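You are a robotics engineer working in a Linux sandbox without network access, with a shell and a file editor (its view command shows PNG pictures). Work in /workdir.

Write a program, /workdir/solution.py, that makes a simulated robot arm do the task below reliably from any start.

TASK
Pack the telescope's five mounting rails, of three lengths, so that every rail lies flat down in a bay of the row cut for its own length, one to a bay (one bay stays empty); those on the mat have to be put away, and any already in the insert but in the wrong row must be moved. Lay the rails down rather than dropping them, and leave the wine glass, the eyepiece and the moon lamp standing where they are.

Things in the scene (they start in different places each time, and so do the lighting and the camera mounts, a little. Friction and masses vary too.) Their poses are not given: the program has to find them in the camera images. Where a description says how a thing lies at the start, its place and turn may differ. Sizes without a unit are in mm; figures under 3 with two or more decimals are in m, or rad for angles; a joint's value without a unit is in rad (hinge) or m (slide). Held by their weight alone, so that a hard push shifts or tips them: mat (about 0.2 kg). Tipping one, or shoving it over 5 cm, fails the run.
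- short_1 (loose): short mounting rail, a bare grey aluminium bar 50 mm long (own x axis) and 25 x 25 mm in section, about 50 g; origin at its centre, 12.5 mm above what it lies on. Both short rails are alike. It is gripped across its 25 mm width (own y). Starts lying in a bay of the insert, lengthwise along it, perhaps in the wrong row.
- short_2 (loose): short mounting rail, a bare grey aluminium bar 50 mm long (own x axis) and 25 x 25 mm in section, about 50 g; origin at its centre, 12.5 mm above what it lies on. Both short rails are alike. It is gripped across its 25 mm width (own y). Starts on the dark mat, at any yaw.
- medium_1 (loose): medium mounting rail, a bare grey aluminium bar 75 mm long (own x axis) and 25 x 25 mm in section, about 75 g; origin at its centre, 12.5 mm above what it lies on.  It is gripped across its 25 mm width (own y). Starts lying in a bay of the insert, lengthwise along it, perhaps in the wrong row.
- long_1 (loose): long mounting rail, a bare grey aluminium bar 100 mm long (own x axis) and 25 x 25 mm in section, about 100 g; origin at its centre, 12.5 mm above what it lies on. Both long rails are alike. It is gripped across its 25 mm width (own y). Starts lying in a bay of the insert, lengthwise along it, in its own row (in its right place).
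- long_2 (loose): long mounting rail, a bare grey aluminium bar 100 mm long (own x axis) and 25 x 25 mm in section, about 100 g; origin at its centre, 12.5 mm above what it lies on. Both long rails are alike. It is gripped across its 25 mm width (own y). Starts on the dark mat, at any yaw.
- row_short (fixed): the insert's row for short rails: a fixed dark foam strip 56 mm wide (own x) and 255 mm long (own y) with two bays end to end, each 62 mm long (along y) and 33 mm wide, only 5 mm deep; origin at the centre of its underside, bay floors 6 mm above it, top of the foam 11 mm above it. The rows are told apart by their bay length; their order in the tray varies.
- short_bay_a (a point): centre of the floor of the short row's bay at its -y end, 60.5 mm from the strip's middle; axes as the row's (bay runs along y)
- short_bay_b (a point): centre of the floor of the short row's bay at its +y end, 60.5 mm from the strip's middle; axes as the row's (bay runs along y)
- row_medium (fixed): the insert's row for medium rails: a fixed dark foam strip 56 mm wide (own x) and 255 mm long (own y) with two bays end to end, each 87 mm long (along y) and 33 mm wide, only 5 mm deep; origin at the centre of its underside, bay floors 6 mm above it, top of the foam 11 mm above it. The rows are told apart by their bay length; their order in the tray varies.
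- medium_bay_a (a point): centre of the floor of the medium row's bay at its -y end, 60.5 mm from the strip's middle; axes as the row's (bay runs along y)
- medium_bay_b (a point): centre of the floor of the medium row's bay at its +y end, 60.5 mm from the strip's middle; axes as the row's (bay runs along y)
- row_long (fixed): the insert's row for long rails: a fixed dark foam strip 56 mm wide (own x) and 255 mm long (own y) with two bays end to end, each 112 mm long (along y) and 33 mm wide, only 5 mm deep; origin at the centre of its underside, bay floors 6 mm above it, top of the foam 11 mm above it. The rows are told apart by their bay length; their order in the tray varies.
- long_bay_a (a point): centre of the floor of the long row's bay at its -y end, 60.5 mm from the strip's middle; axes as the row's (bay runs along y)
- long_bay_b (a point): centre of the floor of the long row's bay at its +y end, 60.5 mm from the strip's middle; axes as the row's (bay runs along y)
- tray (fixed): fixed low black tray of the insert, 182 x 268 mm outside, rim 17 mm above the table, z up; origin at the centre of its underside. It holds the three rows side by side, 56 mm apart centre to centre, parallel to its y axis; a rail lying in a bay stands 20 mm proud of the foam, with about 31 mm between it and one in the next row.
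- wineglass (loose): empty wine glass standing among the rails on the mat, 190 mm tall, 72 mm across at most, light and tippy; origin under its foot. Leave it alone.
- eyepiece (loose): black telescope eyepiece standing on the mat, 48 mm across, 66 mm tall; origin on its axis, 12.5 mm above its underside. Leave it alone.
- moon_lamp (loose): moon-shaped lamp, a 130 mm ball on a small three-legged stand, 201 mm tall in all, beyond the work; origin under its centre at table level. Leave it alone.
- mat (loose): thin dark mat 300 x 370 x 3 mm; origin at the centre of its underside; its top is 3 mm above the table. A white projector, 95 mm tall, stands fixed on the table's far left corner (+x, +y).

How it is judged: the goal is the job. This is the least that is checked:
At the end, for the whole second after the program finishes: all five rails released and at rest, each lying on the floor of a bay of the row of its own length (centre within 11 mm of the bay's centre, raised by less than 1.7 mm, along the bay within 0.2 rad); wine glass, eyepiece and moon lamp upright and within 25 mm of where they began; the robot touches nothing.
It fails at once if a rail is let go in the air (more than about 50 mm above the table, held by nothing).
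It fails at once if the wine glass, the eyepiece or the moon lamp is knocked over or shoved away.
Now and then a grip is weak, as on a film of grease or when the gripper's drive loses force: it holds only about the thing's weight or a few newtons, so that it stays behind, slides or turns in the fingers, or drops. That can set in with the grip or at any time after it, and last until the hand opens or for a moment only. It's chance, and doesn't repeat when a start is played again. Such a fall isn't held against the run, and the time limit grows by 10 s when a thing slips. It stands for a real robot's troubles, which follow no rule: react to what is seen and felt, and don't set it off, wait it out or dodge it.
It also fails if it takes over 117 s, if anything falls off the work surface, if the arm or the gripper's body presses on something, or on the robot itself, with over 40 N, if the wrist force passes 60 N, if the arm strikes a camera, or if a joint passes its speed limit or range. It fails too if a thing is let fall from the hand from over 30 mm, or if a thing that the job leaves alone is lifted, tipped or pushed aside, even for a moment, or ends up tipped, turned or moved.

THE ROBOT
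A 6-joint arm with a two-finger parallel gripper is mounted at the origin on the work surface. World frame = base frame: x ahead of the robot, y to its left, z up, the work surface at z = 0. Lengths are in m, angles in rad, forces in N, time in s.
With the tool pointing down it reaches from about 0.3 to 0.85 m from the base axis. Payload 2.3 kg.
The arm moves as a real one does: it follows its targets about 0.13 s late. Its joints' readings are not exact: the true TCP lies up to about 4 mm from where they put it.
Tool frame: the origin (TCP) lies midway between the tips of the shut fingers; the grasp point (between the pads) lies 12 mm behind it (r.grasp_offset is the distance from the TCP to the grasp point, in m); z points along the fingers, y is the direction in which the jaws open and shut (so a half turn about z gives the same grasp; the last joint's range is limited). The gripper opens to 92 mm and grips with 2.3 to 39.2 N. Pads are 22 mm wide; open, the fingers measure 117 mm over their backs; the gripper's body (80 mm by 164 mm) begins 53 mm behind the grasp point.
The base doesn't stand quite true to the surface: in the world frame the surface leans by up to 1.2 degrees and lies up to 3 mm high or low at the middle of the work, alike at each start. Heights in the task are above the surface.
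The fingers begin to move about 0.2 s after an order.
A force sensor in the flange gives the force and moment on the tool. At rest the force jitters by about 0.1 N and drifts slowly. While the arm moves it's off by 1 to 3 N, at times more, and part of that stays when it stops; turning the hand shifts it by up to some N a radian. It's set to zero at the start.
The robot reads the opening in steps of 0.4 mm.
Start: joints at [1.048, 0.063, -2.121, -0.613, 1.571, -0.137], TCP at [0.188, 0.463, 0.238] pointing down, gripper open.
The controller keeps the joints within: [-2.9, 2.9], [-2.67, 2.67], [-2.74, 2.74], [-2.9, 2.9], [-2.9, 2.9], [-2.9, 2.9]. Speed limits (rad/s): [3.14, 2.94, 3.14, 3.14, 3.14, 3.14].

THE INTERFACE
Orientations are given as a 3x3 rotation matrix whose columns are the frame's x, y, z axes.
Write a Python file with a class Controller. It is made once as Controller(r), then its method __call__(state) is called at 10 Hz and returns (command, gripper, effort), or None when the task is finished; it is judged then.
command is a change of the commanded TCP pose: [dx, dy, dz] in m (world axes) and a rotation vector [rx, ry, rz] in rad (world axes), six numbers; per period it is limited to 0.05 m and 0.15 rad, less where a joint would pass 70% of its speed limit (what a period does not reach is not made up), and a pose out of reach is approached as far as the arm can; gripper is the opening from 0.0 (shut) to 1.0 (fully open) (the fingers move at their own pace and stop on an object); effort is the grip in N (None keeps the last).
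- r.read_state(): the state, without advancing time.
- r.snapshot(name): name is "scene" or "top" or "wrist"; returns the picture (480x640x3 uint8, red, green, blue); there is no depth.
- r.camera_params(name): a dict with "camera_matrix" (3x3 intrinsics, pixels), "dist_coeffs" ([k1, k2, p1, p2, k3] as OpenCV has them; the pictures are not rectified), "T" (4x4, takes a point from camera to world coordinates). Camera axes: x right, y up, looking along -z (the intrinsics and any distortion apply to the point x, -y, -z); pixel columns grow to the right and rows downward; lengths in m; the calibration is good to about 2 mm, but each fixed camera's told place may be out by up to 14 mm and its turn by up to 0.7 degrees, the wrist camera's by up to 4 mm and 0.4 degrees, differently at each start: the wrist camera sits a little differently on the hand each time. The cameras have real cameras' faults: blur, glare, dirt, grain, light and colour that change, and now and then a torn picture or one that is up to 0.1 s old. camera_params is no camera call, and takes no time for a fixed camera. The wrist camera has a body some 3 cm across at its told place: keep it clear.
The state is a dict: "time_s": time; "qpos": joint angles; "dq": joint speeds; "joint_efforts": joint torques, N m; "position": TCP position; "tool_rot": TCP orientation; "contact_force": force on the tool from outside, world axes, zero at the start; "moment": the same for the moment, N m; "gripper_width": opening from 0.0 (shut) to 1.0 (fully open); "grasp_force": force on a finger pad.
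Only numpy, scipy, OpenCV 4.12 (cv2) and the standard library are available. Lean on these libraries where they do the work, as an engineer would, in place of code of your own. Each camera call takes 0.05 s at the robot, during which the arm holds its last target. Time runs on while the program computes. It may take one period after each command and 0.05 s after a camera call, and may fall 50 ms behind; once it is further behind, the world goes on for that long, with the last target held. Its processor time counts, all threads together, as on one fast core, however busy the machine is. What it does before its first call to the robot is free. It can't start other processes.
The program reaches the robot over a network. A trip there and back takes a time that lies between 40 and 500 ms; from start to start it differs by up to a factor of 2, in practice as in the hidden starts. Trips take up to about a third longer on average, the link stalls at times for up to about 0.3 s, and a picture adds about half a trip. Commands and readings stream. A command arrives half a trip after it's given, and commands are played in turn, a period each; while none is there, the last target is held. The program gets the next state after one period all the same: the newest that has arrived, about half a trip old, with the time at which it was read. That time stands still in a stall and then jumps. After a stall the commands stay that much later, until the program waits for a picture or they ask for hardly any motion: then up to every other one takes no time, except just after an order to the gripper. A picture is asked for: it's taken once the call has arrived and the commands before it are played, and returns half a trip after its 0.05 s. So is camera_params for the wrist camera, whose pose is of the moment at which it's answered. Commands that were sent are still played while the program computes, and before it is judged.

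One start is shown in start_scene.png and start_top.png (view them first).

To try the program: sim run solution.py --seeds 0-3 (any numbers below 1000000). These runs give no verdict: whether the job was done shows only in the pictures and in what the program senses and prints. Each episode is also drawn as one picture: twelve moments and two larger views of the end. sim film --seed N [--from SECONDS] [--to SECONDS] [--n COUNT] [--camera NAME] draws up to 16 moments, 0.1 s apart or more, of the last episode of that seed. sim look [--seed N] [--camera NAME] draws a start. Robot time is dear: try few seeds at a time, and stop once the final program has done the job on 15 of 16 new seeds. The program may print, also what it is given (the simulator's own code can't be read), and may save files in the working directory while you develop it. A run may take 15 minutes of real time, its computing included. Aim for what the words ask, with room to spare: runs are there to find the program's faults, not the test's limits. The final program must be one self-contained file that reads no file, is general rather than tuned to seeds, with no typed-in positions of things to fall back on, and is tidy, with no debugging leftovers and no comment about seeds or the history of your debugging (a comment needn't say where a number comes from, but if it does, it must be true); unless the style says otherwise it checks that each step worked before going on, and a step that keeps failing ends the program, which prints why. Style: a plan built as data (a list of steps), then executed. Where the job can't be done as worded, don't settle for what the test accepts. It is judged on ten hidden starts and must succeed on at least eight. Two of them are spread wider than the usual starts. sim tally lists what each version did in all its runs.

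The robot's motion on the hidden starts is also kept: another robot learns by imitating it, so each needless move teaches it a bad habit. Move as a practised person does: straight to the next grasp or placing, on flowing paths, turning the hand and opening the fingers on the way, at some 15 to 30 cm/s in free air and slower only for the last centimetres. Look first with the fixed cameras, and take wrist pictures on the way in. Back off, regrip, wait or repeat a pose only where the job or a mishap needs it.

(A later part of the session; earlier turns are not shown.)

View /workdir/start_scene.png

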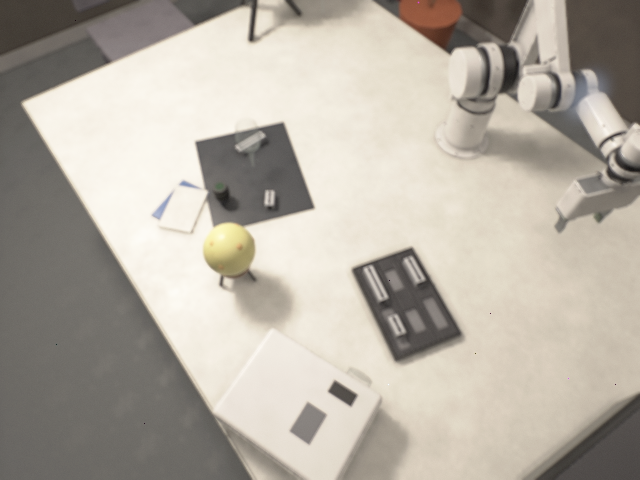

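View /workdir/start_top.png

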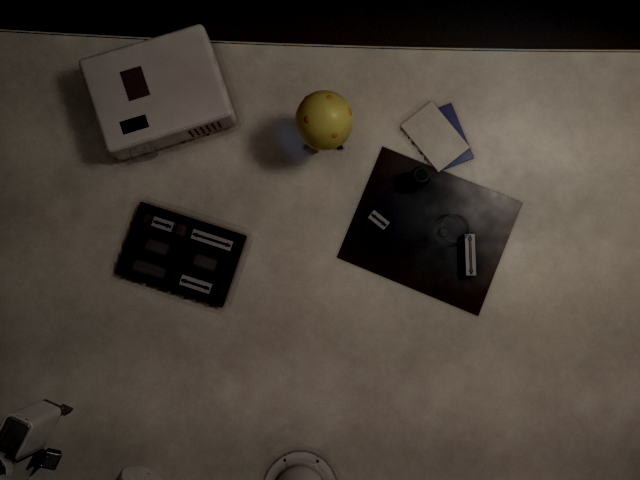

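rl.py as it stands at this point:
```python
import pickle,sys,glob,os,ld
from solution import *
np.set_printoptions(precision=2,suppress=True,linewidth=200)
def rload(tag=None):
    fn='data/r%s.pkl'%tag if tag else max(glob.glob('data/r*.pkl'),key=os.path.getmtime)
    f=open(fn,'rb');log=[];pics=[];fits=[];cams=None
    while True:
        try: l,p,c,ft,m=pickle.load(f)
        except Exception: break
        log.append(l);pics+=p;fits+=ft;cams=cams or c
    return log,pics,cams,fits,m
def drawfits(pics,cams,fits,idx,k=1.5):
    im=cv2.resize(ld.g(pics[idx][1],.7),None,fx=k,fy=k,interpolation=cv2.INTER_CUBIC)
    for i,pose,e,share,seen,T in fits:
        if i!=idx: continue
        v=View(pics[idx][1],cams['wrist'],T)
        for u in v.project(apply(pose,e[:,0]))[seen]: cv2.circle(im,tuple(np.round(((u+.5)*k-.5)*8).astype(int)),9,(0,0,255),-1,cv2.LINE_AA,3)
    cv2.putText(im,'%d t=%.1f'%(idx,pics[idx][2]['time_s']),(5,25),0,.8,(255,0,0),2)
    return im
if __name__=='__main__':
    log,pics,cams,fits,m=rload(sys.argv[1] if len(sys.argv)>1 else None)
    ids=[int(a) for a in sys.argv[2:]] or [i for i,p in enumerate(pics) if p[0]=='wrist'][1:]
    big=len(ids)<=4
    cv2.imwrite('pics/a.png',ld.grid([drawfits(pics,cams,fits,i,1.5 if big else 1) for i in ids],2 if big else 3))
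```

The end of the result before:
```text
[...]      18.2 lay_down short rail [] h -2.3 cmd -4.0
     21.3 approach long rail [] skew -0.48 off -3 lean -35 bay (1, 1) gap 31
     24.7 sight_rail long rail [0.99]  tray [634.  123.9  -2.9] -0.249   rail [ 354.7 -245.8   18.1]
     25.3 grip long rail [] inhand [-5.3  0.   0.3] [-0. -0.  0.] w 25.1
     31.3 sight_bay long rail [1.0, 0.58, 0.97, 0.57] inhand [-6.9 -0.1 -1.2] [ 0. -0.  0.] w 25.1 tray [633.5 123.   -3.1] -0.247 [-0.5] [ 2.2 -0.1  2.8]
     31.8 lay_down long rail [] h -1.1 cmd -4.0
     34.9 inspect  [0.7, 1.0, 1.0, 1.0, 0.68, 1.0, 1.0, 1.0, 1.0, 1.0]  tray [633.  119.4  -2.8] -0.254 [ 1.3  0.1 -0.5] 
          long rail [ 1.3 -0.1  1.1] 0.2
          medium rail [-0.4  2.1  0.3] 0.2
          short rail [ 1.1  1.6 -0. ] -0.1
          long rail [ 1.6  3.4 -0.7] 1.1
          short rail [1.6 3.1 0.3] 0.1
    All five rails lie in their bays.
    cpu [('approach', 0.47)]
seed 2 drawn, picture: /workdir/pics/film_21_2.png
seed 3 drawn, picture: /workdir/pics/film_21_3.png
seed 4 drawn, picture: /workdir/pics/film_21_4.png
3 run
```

```bash
cd /workdir; python3 - <<'E'
from rl import *
o=[]
for tag,ids in(('17245',(3,4,10,13)),('16606',(4,6)),('17455',(4,6))):
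    log,pics,cams,fits,m=rload(tag)
    for i in ids:
        F=[f for f in fits if f[0]==i];big=[f for f in F if len(f[2])>200]
        o.append(drawfits(pics,cams,[f for f in F if len(f[2])<=200]+big[-1:],i,1.5)[:690])
cv2.imwrite('pics/a.png',ld.grid(o[:4],2));cv2.imwrite('pics/b.png',ld.grid(o[4:],2))
E
```

View /workdir/pics/a.png

View /workdir/pics/b.png

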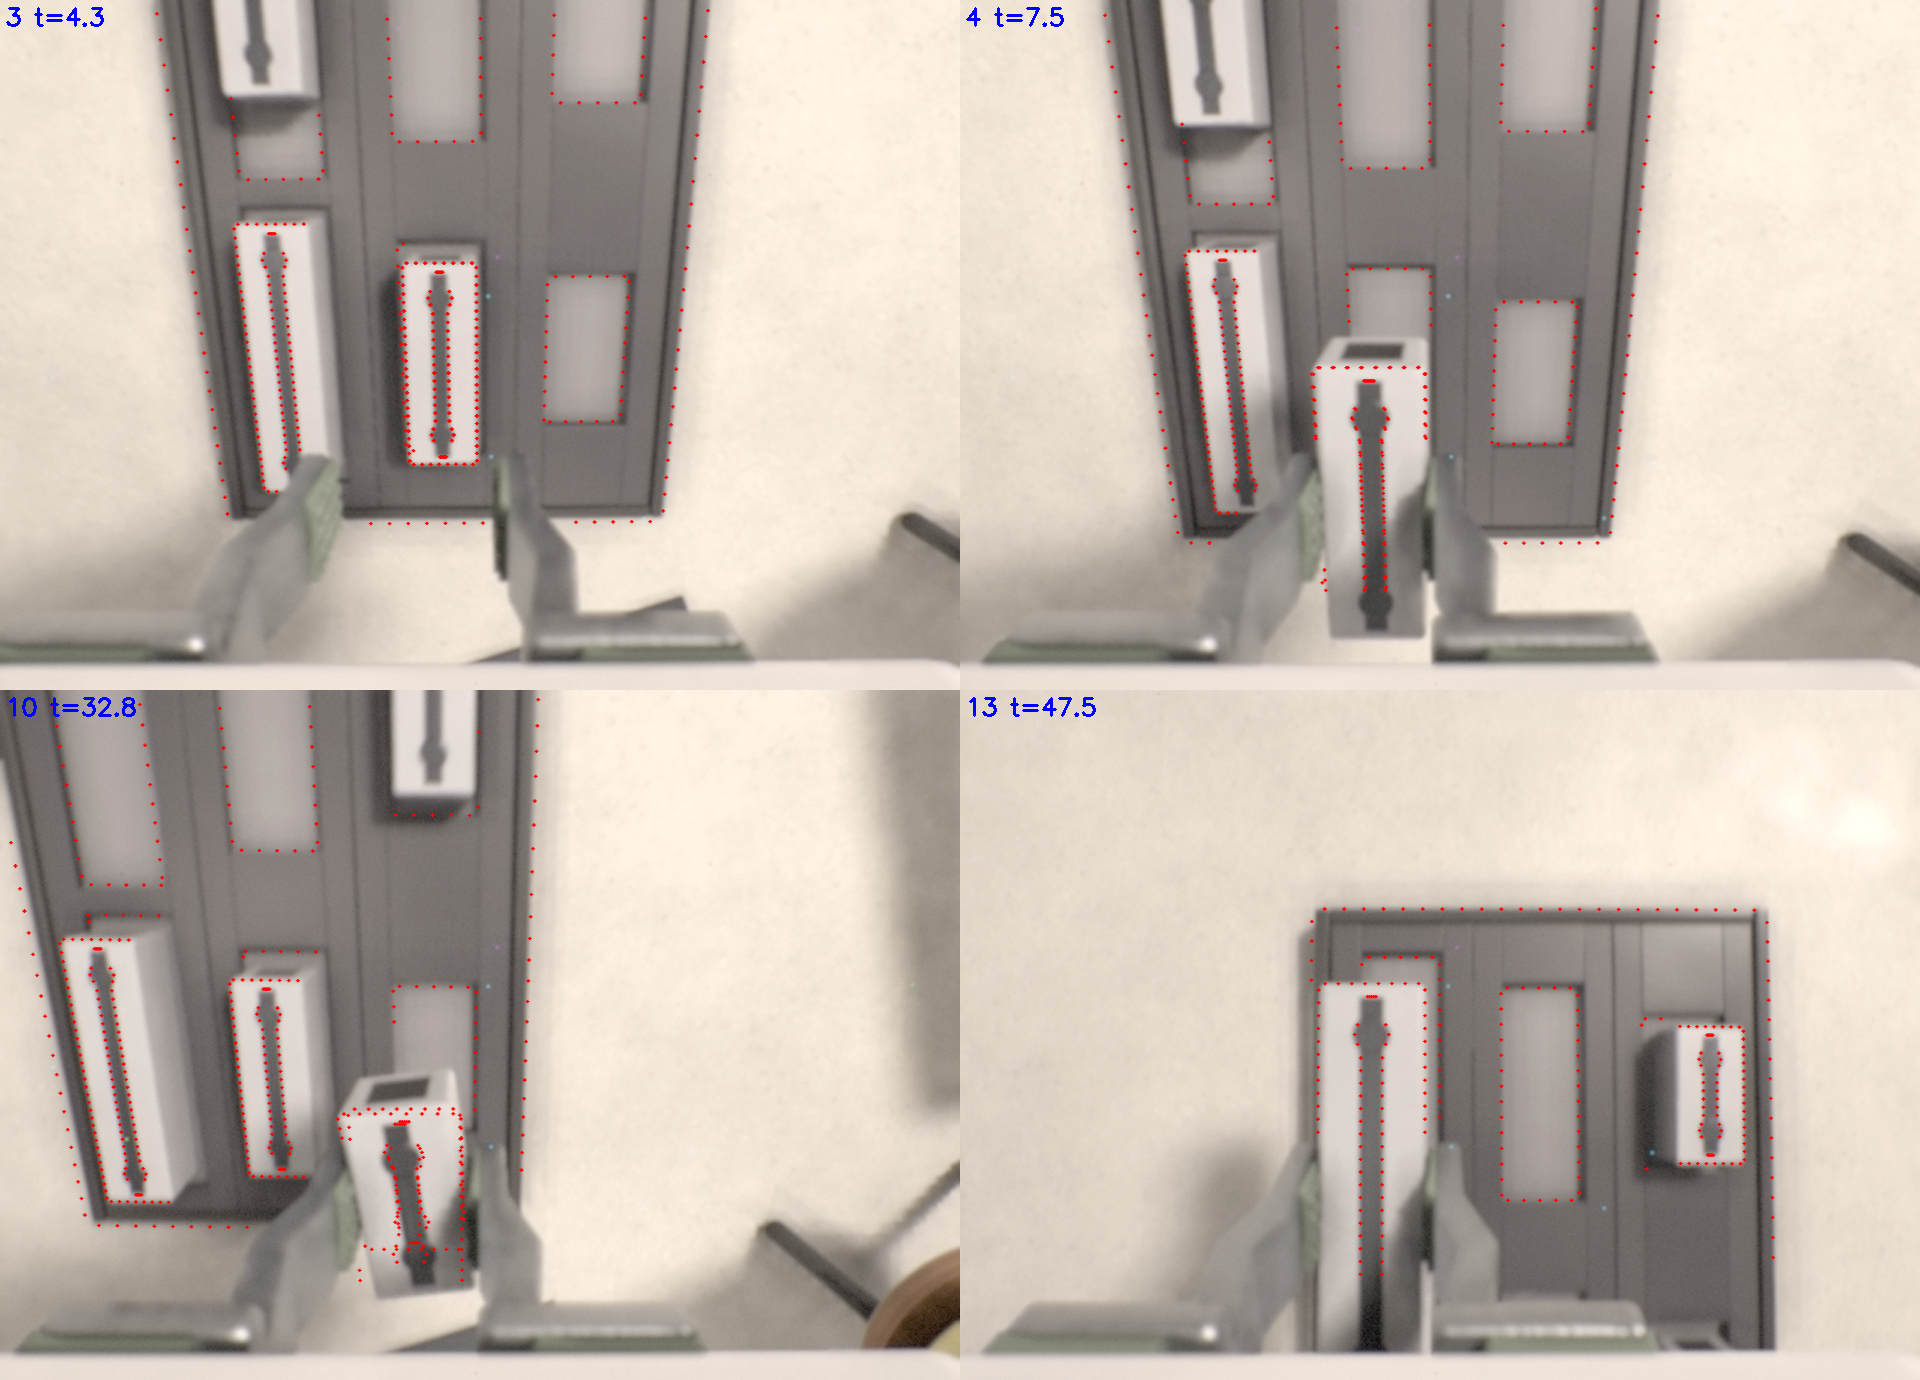

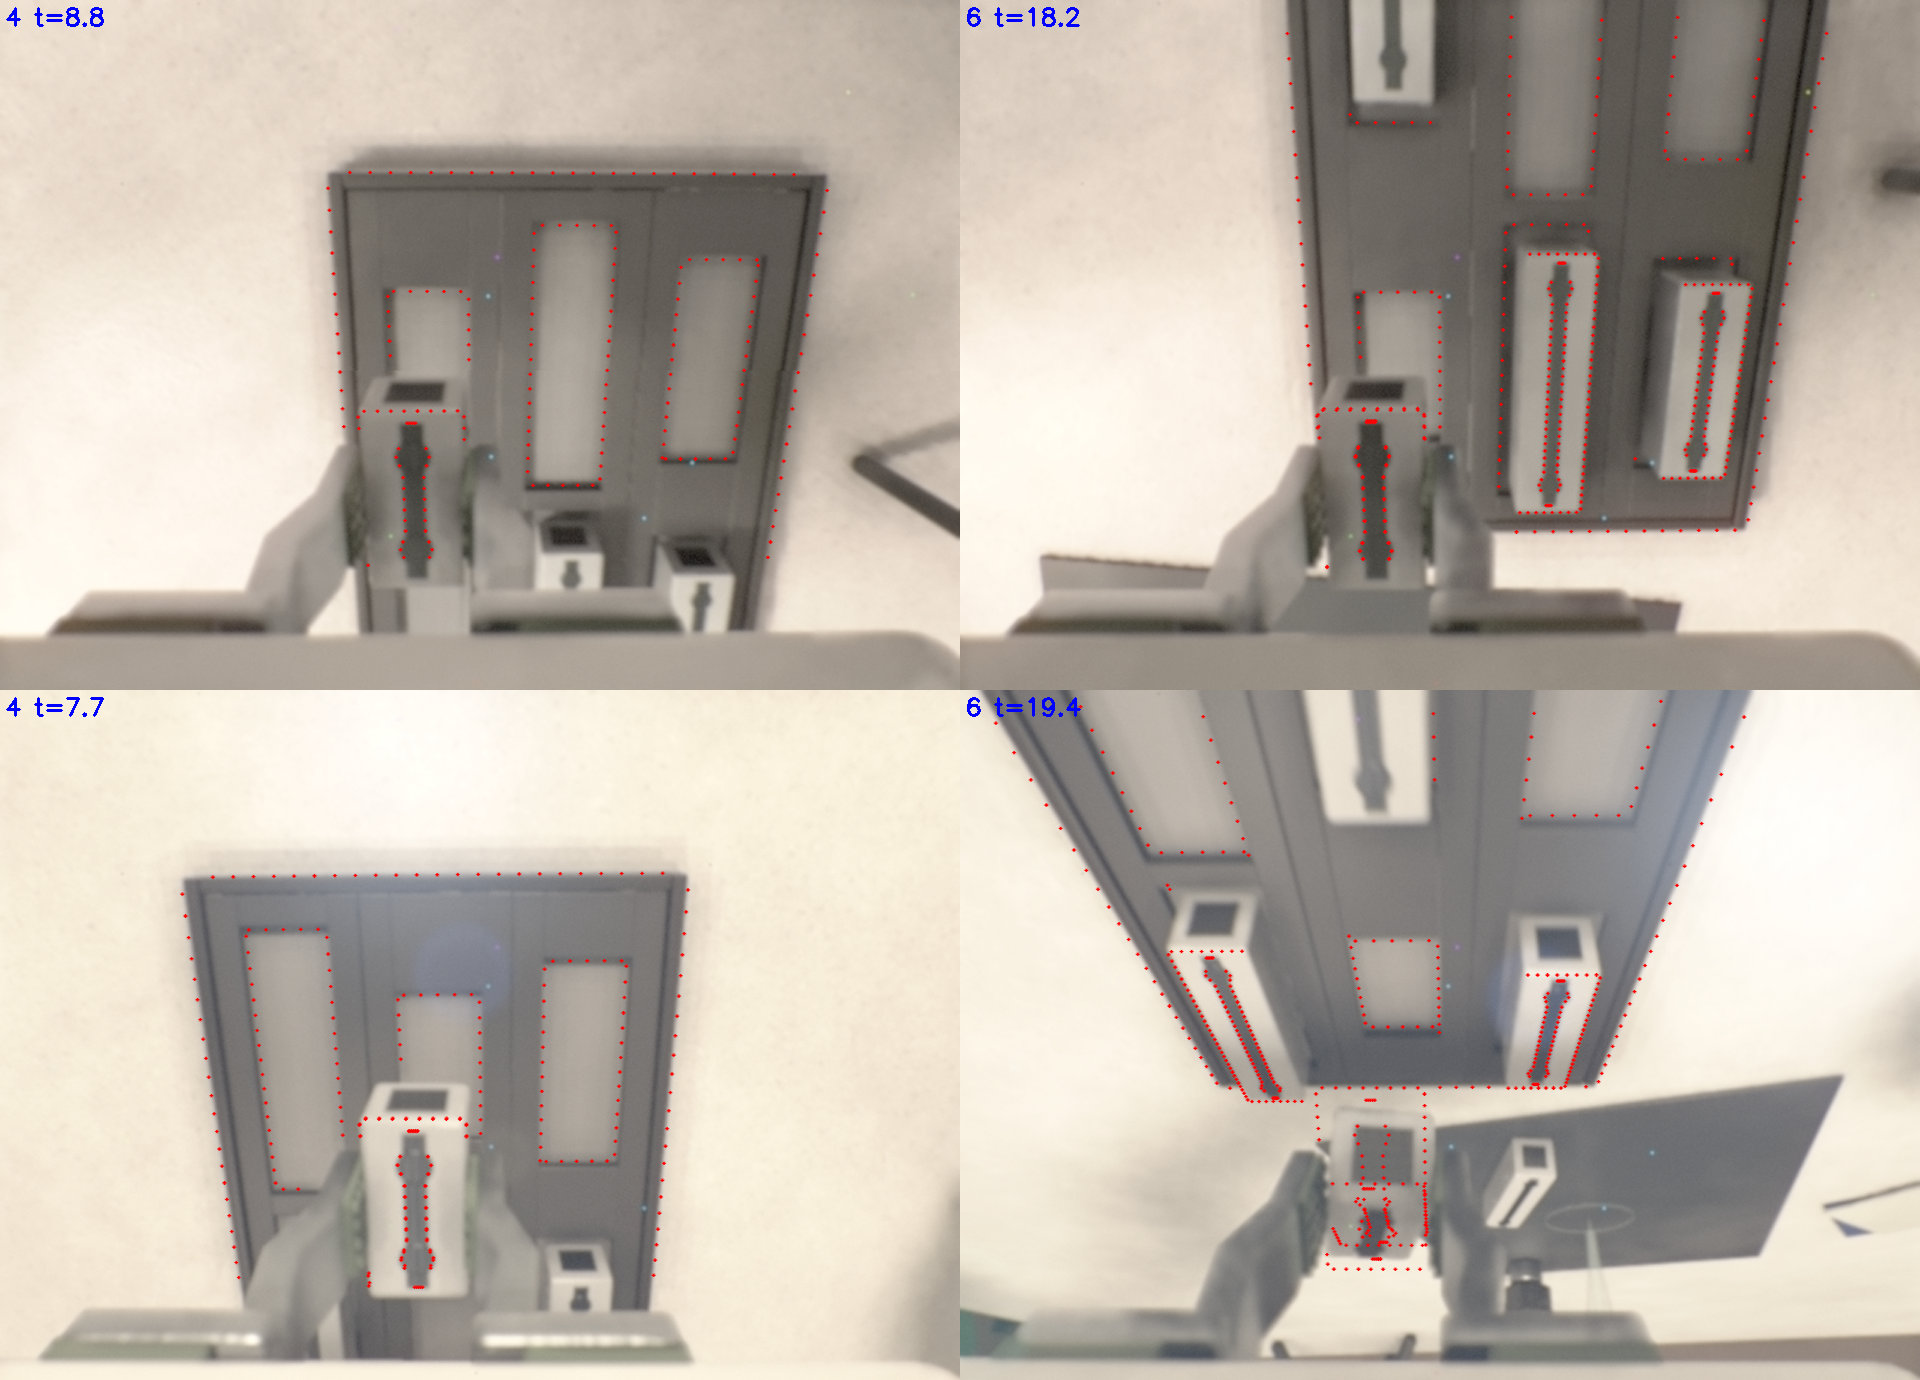

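```bash
cd /workdir; cat > t8.py <<'E'
from rl import *
from collections import defaultdict
A=defaultdict(list)
for tag in sys.argv[1:]:
    log,pics,cams,fits,m=rload(tag)
    for i,p in enumerate(pics):
        big=[f for f in fits if f[0]==i and len(f[2])>200]
        if not big or i==0: continue
        _,T,E,_,seen,C=big[-1];v=View(p[1],cams['wrist'],C)
        uv,n=edges_in_picture(v,T,E);off=np.arange(-7,7.01,.1);line=uv[:,None]+off[:,None]*n[:,None]
        sl=v.sample(line+.75*n[:,None])-v.sample(line-.75*n[:,None]);d=off[sl.argmax(1)]
        n3=np.cross((0,0,1),E[:,1]);scale=((v.project(apply(T,E[:,0]+.001*n3))-uv)*n).sum(1)
        ok=seen&(contrast(v,(uv+d[:,None]*n)[None],n)[0]>.2);d=d/scale
        key=np.array(['z%d%s%s'%(round(e[0,2]*1e3),'xy'[int(abs(e[1,0])>.5)],'+' if q.sum()>0 else '-') for e,q in zip(E,n3)])
        r={k:np.median(d[ok&(key==k)]) for k in sorted(set(key)) if (ok&(key==k)).sum()>3}
        for k in r:A[tag,k].append(r[k])
    print(tag,{str(k[1]):round(float(np.median(x)),1) for k,x in sorted(A.items()) if k[0]==tag})
E
python3 t8.py 17245 16606 17455 16715
python3 - <<'E'
from rl import *
log,pics,cams,fits,m=rload('17455')
o=[]
for f in [f for f in fits if f[0]==6 and len(f[2])<200 and f[3]>.78][:2]:
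    v=View(pics[6][1],cams['wrist'],f[5]);L=round(f[2][:,0,0].max()*2,3);s=np.sign(v.eye(f[1])[0])
    r=np.clip(v.plan_view(f[1]@frame((s*L/2,0,0),(0,np.pi/2,0)),(.02,.02),.0001,v.rgb),0,255).astype(np.uint8).copy()
    for h in(75,125): cv2.rectangle(r,(200-h,200-h),(200+h,200+h),(0,0,255))
    o.append(r)
cv2.imwrite('pics/a.png',np.hstack(o))
log,*_=rload('16606')
for st,tg,op,n,c in log: 
  if n in('lay_down','release') and st['position'][2]<.03 and 15<st['time_s']: print('%.2f'%st['time_s'],n,tg[2:3]*1e3,st['position'][2:]*1e3,st['contact_force'],'%.1f %.1f %.1f'%(op*1e3,st['gripper_width']*92,st['grasp_force']))
E
```

View /workdir/pics/a.png

```text
17245 {'z0y+': -0.1, 'z11x+': 0.7, 'z11x-': 0.8, 'z11y+': 0.1, 'z11y-': 0.8, 'z16x+': 0.3, 'z16x-': 0.2, 'z16y+': -0.2, 'z16y-': 0.1, 'z17x+': -0.0, 'z17x-': 1.9, 'z17y+': -0.0, 'z17y-': -2.0}
16606 {'z0y+': -0.1, 'z11x+': 2.8, 'z11x-': 0.5, 'z11y+': 1.9, 'z11y-': 0.6, 'z16x+': 2.3, 'z16x-': 0.1, 'z16y+': 1.2, 'z16y-': -1.4, 'z17x+': -1.0, 'z17x-': -0.1, 'z17y+': -0.0, 'z17y-': -0.1}
17455 {'z0y+': 0.3, 'z11x+': -0.8, 'z11x-': -0.9, 'z11y+': -0.8, 'z16x+': -0.5, 'z16x-': -0.6, 'z16y-': -0.7, 'z17x+': -0.7, 'z17x-': -0.9, 'z17y-': -1.2}
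16715 {'z0y+': -0.2, 'z11x+': 0.7, 'z11x-': 0.4, 'z11y+': -1.3, 'z16x+': 1.0, 'z16x-': 0.6, 'z16y+': 0.4, 'z16y-': -0.2, 'z17x+': 0.0, 'z17x-': 0.1, 'z17y-': -0.1}
19.43 lay_down [20.25] [28.28] [ 0.53 -0.07 -0.34] 0.0 25.1 6.6
19.52 lay_down [19.75] [26.25] [ 0.68  0.04 -0.19] 0.0 25.1 6.6
19.62 lay_down [19.35] [25.26] [ 0.95  0.52 -0.18] 0.0 25.1 6.6
19.73 lay_down [18.95] [23.86] [ 0.37 -0.1  -0.23] 0.0 25.1 6.6
19.82 lay_down [18.55] [22.49] [0.29 0.07 0.24] 0.0 25.1 6.6
19.93 lay_down [18.15] [21.19] [0.39 0.54 1.17] 0.0 25.1 6.6
20.02 lay_down [17.75] [20.77] [0.65 0.3  0.57] 0.0 25.1 6.6
20.12 lay_down [17.25] [20.37] [0.42 0.45 0.85] 0.0 25.1 6.6
20.23 lay_down [16.75] [19.91] [1.01 0.25 0.85] 0.0 25.1 6.6
20.30 lay_down [16.25] [19.57] [ 0.8  -0.16  0.94] 0.0 25.1 6.6
20.43 lay_down [15.75] [19.01] [ 1.47 -0.09  0.77] 0.0 25.1 6.6
20.53 lay_down [15.75] [18.5] [ 1.16 -0.06  0.95] 0.0 25.1 6.6
20.63 lay_down [15.75] [18.] [ 0.83 -0.03  1.09] 0.0 25.1 6.6
20.73 release [17.46] [17.46] [ 0.82 -0.06  0.99] 35.0 25.1 6.6
20.83 release [17.46] [16.93] [ 0.87 -0.23  1.14] 35.0 25.1 6.6
20.92 release [17.46] [16.52] [ 0.49 -0.26  0.88] 35.0 25.1 6.6
21.03 release [17.46] [16.18] [0.32 0.12 1.12] 35.0 25.1 6.6
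21.13 release [17.46] [16.2] [0.21 0.17 1.01] 35.0 25.1 6.6
21.23 release [17.46] [16.85] [ 0.41 -0.16 -0.14] 35.0 25.1 6.6
33.20 lay_down [23.05] [29.61] [ 0.7  -0.62 -3.35] 0.0 25.1 15.9
33.29 lay_down [22.65] [28.48] [ 0.78 -1.   -2.98] 0.0 25.1 15.9
33.39 lay_down [22.25] [27.52] [ 0.72 -0.94 -3.69] 0.0 25.1 15.9
33.50 lay_down [21.85] [26.] [ 0.08 -0.48 -3.36] 0.0 25.1 15.9
33.57 lay_down [21.45] [25.08] [ 0.55 -0.42 -3.38] 0.0 25.1 15.9
33.69 lay_down [21.05] [23.92] [ 0.76 -1.15 -3.09] 0.0 25.1 15.9
33.80 lay_down [20.55] [23.45] [ 0.68 -0.9  -3.02] 0.0 25.1 15.9
33.84 lay_down [20.05] [23.31] [ 0.96 -0.87 -3.2 ] 0.0 25.1 15.9
33.84 lay_down [19.55] [23.31] [ 0.96 -0.87 -3.2 ] 0.0 25.1 15.9
34.10 lay_down [19.05] [22.23] [ 0.83 -0.87 -3.4 ] 0.0 25.1 15.9
34.20 lay_down [19.05] [22.] [ 0.53 -0.99 -1.82] 0.0 25.1 15.9
34.29 release [22.] [22.] [ 0.19 -0.66 -0.84] 35.0 25.1 15.9
34.40 release [22.] [21.98] [-0.   -1.16  0.58] 35.0 25.1 15.9
34.48 release [22.] [21.98] [-0.38 -1.52  2.78] 35.0 25.1 15.9
34.57 release [22.] [21.99] [-0.98 -1.39  4.88] 35.0 25.1 15.9
34.69 release [22.] [21.97] [-0.9  -1.25  6.35] 35.0 25.1 15.9
34.80 release [22.] [22.04] [ 0.58 -0.17 -1.9 ] 35.0 25.1 15.9
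```

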